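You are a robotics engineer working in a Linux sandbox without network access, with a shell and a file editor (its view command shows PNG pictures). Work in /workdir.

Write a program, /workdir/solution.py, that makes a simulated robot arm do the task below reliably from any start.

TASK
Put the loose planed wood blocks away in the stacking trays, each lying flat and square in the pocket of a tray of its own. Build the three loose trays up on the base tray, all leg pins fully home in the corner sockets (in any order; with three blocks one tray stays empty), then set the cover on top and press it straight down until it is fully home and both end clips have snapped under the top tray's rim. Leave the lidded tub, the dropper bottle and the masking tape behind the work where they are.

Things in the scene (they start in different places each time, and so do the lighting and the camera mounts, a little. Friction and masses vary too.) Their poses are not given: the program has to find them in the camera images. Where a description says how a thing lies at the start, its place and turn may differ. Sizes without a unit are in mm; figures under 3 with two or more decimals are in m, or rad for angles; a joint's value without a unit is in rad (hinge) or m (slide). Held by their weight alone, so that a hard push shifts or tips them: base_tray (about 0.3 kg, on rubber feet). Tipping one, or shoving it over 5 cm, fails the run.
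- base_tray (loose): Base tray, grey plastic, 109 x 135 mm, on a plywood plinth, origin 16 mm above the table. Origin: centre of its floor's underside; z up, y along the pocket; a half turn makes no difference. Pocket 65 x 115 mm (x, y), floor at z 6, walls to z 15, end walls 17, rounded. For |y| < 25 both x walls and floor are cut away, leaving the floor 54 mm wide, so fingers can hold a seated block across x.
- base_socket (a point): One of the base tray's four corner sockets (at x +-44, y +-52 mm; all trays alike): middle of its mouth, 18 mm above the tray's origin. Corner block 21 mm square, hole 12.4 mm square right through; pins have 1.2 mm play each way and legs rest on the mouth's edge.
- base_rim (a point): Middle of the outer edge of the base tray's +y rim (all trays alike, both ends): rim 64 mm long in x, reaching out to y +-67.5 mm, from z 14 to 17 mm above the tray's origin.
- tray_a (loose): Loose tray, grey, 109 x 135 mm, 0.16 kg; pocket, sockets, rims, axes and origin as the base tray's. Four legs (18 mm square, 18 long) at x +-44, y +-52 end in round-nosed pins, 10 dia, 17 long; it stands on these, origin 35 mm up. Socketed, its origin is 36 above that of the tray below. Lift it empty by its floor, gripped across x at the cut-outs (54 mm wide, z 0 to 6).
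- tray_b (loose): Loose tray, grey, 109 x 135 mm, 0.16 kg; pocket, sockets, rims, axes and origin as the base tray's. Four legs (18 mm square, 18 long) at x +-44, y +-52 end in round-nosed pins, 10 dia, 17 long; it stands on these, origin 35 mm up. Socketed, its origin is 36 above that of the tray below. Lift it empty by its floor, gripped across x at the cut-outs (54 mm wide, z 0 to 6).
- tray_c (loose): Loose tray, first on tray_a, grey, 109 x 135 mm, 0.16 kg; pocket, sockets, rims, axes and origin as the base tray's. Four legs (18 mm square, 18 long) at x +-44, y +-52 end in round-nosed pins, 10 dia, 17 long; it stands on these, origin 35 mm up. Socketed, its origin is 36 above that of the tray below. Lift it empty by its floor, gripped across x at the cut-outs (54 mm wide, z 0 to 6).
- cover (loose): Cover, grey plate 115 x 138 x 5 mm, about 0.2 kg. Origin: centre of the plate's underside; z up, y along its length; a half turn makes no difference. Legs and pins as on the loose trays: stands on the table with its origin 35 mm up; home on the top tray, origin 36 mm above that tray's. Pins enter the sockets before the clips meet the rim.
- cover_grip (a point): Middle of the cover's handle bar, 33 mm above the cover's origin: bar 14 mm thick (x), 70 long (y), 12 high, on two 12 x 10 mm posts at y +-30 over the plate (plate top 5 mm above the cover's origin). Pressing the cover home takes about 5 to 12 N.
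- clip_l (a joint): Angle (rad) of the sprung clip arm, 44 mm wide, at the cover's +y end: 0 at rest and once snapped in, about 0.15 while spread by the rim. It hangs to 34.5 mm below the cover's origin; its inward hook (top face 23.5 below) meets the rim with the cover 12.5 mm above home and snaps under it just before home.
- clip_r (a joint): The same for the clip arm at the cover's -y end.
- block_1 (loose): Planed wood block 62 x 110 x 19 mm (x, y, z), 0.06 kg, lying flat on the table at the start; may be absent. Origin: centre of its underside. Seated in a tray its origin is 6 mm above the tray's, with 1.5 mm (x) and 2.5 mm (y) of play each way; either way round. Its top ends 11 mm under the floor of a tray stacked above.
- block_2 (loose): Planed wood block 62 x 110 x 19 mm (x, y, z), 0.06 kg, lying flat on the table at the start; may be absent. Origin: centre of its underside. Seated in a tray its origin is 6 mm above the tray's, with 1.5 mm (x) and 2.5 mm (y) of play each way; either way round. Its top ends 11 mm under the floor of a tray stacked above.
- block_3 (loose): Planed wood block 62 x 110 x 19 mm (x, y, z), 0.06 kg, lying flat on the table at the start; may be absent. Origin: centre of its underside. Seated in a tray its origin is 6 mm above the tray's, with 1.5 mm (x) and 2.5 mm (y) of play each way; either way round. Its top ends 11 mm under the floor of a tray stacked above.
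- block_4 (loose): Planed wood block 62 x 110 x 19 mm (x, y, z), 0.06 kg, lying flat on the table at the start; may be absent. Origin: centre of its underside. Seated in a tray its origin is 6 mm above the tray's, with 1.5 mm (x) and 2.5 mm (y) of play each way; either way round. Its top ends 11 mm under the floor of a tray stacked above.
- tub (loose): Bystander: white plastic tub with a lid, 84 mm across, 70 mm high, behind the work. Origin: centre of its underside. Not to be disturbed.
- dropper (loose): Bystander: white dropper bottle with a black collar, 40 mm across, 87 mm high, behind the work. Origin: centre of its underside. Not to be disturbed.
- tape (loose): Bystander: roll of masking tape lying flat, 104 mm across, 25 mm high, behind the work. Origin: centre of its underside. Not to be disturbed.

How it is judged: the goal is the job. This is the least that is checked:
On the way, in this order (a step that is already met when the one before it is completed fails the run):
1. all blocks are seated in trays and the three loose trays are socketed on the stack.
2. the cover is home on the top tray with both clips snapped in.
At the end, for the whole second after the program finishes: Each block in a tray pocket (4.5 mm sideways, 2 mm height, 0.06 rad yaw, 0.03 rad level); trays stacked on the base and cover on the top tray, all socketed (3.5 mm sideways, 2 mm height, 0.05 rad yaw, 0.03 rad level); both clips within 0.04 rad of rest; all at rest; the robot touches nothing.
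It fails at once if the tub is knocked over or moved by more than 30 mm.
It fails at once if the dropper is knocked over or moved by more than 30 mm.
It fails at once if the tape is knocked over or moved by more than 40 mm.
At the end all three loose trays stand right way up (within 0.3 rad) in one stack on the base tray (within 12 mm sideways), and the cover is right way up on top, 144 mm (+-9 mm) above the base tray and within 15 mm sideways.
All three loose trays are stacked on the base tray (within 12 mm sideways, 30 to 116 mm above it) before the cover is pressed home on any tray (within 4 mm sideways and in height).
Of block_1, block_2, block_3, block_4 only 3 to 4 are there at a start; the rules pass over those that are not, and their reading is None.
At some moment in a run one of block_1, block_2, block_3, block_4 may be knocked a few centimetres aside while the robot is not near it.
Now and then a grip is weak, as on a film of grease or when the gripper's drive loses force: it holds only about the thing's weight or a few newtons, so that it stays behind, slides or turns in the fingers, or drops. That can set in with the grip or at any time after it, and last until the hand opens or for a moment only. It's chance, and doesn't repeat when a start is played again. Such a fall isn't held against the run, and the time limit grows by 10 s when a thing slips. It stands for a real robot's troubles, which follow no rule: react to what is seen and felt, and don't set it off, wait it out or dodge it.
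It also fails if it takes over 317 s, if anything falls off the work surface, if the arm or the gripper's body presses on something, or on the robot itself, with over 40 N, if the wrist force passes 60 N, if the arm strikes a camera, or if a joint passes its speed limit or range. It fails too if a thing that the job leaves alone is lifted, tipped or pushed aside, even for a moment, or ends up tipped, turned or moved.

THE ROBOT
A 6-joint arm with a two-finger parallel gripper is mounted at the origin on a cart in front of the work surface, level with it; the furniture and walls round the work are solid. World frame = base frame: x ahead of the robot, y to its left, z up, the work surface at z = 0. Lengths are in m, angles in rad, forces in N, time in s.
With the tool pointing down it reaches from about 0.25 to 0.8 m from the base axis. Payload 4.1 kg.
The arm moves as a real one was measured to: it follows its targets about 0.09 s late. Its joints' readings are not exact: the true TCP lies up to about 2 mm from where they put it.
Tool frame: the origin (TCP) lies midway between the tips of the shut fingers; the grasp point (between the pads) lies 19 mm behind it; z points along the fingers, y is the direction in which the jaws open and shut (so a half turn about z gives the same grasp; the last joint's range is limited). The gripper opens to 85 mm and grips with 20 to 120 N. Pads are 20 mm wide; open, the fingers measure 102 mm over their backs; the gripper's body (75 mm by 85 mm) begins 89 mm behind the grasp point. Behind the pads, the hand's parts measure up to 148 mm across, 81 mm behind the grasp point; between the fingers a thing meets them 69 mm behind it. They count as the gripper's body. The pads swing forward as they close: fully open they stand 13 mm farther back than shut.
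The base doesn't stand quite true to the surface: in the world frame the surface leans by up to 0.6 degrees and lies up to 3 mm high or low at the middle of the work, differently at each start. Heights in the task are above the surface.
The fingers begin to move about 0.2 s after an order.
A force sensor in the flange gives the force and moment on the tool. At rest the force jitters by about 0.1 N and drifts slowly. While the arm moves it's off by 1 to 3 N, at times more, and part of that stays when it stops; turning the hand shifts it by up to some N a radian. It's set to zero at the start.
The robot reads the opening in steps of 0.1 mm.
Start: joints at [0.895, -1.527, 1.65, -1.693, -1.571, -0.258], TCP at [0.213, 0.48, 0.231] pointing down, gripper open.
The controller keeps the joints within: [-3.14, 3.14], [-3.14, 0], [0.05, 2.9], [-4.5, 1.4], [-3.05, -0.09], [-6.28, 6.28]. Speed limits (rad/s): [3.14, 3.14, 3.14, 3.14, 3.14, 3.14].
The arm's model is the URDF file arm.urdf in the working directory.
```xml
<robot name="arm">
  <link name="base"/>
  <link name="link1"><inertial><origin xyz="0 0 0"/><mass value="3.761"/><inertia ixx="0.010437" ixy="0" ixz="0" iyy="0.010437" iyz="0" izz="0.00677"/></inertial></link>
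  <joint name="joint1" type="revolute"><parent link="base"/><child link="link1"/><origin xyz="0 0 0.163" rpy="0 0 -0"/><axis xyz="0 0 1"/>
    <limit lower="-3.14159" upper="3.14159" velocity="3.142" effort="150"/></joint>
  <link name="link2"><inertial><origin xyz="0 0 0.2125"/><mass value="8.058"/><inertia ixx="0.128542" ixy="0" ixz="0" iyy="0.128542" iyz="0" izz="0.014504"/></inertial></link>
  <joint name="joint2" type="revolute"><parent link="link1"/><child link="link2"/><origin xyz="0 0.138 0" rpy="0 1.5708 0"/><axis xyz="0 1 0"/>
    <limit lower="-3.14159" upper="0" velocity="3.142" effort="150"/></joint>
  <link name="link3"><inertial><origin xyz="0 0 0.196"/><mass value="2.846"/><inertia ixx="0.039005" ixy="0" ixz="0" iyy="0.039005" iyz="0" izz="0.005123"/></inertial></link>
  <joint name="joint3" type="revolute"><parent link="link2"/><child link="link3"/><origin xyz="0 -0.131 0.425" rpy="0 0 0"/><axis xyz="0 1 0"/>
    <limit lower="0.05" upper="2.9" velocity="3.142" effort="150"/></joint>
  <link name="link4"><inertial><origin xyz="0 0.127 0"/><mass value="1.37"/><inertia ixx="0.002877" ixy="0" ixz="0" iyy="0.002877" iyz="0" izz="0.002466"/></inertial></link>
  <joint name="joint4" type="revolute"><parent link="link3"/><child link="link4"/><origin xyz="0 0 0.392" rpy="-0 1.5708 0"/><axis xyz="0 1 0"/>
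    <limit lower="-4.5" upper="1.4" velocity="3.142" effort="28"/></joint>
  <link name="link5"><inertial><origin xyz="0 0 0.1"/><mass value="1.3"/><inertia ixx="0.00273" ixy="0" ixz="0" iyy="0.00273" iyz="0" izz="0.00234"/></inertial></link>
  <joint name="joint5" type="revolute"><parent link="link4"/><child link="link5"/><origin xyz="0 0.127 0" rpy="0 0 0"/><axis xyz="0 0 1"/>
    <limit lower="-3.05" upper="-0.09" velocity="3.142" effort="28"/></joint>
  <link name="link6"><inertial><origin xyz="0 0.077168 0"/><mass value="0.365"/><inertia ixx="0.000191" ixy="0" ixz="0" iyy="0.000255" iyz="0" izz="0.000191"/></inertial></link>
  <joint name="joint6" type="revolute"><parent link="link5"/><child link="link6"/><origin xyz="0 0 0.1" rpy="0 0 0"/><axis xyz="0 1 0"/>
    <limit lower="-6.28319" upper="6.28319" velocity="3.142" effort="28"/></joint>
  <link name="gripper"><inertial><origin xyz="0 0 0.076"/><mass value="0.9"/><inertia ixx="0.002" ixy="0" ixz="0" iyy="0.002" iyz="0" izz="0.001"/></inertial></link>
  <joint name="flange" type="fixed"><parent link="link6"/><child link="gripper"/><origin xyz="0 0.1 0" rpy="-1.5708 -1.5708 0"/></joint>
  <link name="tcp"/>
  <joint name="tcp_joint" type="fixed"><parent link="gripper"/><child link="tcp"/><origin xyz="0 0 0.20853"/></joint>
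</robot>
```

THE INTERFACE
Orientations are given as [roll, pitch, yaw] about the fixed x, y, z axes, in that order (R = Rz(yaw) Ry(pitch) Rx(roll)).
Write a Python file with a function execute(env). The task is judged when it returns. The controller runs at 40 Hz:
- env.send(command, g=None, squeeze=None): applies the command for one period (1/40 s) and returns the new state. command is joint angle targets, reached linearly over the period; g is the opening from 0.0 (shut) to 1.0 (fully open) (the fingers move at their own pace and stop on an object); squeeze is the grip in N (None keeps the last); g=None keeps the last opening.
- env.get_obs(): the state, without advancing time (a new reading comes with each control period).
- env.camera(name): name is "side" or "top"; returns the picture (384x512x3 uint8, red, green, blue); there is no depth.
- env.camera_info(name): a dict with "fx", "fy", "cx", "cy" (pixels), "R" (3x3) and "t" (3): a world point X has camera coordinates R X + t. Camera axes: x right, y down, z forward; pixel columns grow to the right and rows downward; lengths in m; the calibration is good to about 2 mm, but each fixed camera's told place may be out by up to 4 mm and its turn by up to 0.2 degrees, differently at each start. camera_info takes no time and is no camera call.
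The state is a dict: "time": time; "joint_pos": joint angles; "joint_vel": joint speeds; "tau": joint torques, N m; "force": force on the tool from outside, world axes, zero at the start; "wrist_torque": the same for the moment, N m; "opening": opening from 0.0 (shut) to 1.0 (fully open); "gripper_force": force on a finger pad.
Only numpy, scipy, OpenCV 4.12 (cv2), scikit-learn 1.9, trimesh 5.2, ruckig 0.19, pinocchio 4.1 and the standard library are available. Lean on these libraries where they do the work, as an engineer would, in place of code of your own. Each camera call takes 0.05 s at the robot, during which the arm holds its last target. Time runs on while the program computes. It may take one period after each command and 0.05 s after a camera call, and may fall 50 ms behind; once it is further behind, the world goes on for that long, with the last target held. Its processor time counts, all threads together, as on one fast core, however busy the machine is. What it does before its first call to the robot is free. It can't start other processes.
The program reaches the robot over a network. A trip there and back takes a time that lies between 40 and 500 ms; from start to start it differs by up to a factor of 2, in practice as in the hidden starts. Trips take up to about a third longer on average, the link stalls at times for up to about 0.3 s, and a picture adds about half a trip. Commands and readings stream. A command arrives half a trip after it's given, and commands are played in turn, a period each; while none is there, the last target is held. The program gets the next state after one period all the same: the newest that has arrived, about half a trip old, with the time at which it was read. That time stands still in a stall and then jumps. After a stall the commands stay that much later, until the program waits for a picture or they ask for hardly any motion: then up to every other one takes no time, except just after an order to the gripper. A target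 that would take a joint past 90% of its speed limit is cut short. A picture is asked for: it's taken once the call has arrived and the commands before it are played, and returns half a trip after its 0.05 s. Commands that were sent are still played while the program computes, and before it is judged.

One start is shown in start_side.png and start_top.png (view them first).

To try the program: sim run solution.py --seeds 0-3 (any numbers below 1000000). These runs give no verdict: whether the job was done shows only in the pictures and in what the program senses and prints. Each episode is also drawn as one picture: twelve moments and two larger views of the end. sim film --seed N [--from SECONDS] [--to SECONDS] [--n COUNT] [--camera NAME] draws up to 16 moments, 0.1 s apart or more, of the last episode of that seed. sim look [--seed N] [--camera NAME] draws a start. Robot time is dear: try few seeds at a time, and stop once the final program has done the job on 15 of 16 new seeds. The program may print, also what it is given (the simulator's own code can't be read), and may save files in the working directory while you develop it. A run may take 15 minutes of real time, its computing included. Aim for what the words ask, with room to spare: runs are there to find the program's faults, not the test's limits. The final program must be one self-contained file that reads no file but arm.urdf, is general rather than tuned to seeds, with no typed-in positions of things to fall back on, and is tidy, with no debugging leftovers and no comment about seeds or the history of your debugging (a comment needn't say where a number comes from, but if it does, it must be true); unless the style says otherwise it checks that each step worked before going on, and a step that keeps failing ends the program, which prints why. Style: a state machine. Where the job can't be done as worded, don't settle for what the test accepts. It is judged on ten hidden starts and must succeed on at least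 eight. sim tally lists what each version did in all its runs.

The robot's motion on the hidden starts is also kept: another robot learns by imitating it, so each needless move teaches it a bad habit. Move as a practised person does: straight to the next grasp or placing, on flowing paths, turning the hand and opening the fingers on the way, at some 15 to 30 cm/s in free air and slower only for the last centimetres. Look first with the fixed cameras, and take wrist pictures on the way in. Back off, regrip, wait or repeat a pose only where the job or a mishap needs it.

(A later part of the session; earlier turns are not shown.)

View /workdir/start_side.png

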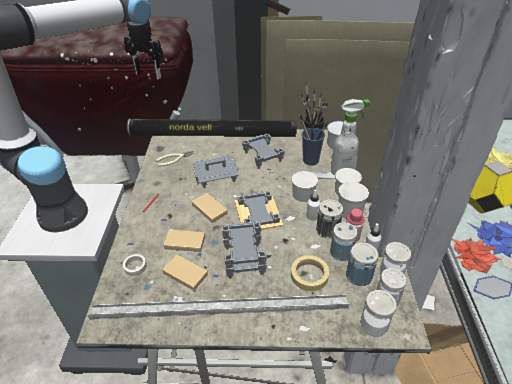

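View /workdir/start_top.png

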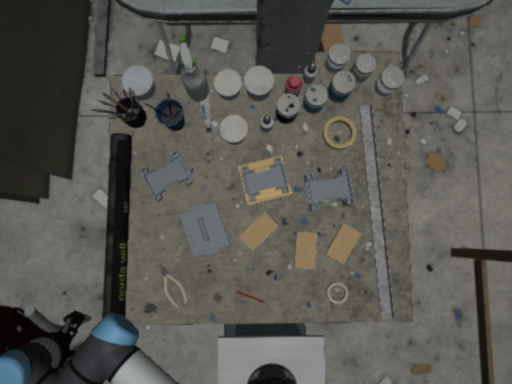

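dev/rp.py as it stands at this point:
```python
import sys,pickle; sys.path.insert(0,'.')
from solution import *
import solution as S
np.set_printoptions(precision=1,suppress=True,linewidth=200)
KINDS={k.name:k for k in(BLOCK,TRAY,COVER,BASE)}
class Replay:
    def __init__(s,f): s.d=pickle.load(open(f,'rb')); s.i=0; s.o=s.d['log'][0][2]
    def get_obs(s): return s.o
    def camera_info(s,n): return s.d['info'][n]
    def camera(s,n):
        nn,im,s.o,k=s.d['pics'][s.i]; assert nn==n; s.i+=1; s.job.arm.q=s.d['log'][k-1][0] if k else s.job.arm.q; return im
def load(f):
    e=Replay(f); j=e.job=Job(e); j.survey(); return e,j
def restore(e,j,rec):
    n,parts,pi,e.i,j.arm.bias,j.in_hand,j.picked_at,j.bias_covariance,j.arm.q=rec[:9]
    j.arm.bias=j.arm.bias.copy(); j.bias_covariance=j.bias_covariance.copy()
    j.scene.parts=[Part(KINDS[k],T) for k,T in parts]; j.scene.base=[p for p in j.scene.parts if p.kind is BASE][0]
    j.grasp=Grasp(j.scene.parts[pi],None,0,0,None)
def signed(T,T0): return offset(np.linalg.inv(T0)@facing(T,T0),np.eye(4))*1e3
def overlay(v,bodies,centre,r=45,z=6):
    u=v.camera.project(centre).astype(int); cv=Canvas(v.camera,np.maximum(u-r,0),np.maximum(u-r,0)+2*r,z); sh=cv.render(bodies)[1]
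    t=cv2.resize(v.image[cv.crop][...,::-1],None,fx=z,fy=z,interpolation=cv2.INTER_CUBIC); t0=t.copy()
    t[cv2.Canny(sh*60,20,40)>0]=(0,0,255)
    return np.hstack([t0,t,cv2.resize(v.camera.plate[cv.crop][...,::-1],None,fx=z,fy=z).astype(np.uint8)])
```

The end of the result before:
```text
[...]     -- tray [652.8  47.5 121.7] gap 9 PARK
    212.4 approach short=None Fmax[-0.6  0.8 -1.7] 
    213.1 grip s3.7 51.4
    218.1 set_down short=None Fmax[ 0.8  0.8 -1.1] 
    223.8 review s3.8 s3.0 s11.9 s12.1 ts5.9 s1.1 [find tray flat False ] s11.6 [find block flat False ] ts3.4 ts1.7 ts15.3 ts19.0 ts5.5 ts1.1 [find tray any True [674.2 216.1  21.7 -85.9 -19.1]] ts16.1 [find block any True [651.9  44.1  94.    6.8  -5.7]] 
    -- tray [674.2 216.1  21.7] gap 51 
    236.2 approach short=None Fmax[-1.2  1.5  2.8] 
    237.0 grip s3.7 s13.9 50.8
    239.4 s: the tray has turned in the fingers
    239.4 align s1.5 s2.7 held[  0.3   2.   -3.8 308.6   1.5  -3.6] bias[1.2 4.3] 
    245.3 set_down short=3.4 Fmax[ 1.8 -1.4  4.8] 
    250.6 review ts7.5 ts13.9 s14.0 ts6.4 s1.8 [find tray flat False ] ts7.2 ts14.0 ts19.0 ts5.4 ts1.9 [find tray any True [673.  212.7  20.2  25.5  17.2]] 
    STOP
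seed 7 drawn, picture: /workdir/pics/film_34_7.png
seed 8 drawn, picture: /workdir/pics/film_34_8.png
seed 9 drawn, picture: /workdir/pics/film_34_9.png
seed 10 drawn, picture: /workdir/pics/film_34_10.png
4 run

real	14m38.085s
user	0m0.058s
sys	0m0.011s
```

```bash
cd /workdir; cat > dev/t14.py <<'E'
from rp import *
rows=[]
for f,idx in(('data/drop_183780.pkl',(0,1,2)),('data/drop_183843.pkl',(2,))):
    e,j=load(f); recs=[r for r in e.d['extra']['rev'] if r[0]=='review']
    for i in idx:
        restore(e,j,recs[i]); e.i+=2; V=[j.look(n) for n in j.cameras]; p=j.part
        print(j.scene.find(p,V,[p],True),p.T[:3,3]*1e3)
        rows.append(np.hstack([overlay(v,[p.body],p.T[:3,3],45,4)[:,:720] for v in V]))
        if p.kind is COVER:
            print(j.scene.nearest(apply(p.T,p.kind.top_points),[p])[0],[(round(g.gap*1e3,1)) for g in j.grasp_options(p)])
cv2.imwrite('/tmp/a.png',np.vstack(rows))
E
OMP_NUM_THREADS=1 python dev/t14.py
```

View /tmp/a.png

```text
True [564.1 122.   23.6]
True [593.2 171.3  47.3]
True [461.4 192.   36.6]
-0.0003102214621111335 [np.float64(7.3), np.float64(8.0), np.float64(8.0), np.float64(7.3), np.float64(10.3), np.float64(12.0), np.float64(8.0), np.float64(8.0), np.float64(8.0), np.float64(8.1), np.float64(11.1), np.float64(12.0), np.float64(7.3), np.float64(8.0), np.float64(8.0), np.float64(7.3), np.float64(9.5), np.float64(12.0)]
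True [648.8 176.9  18.1]
```

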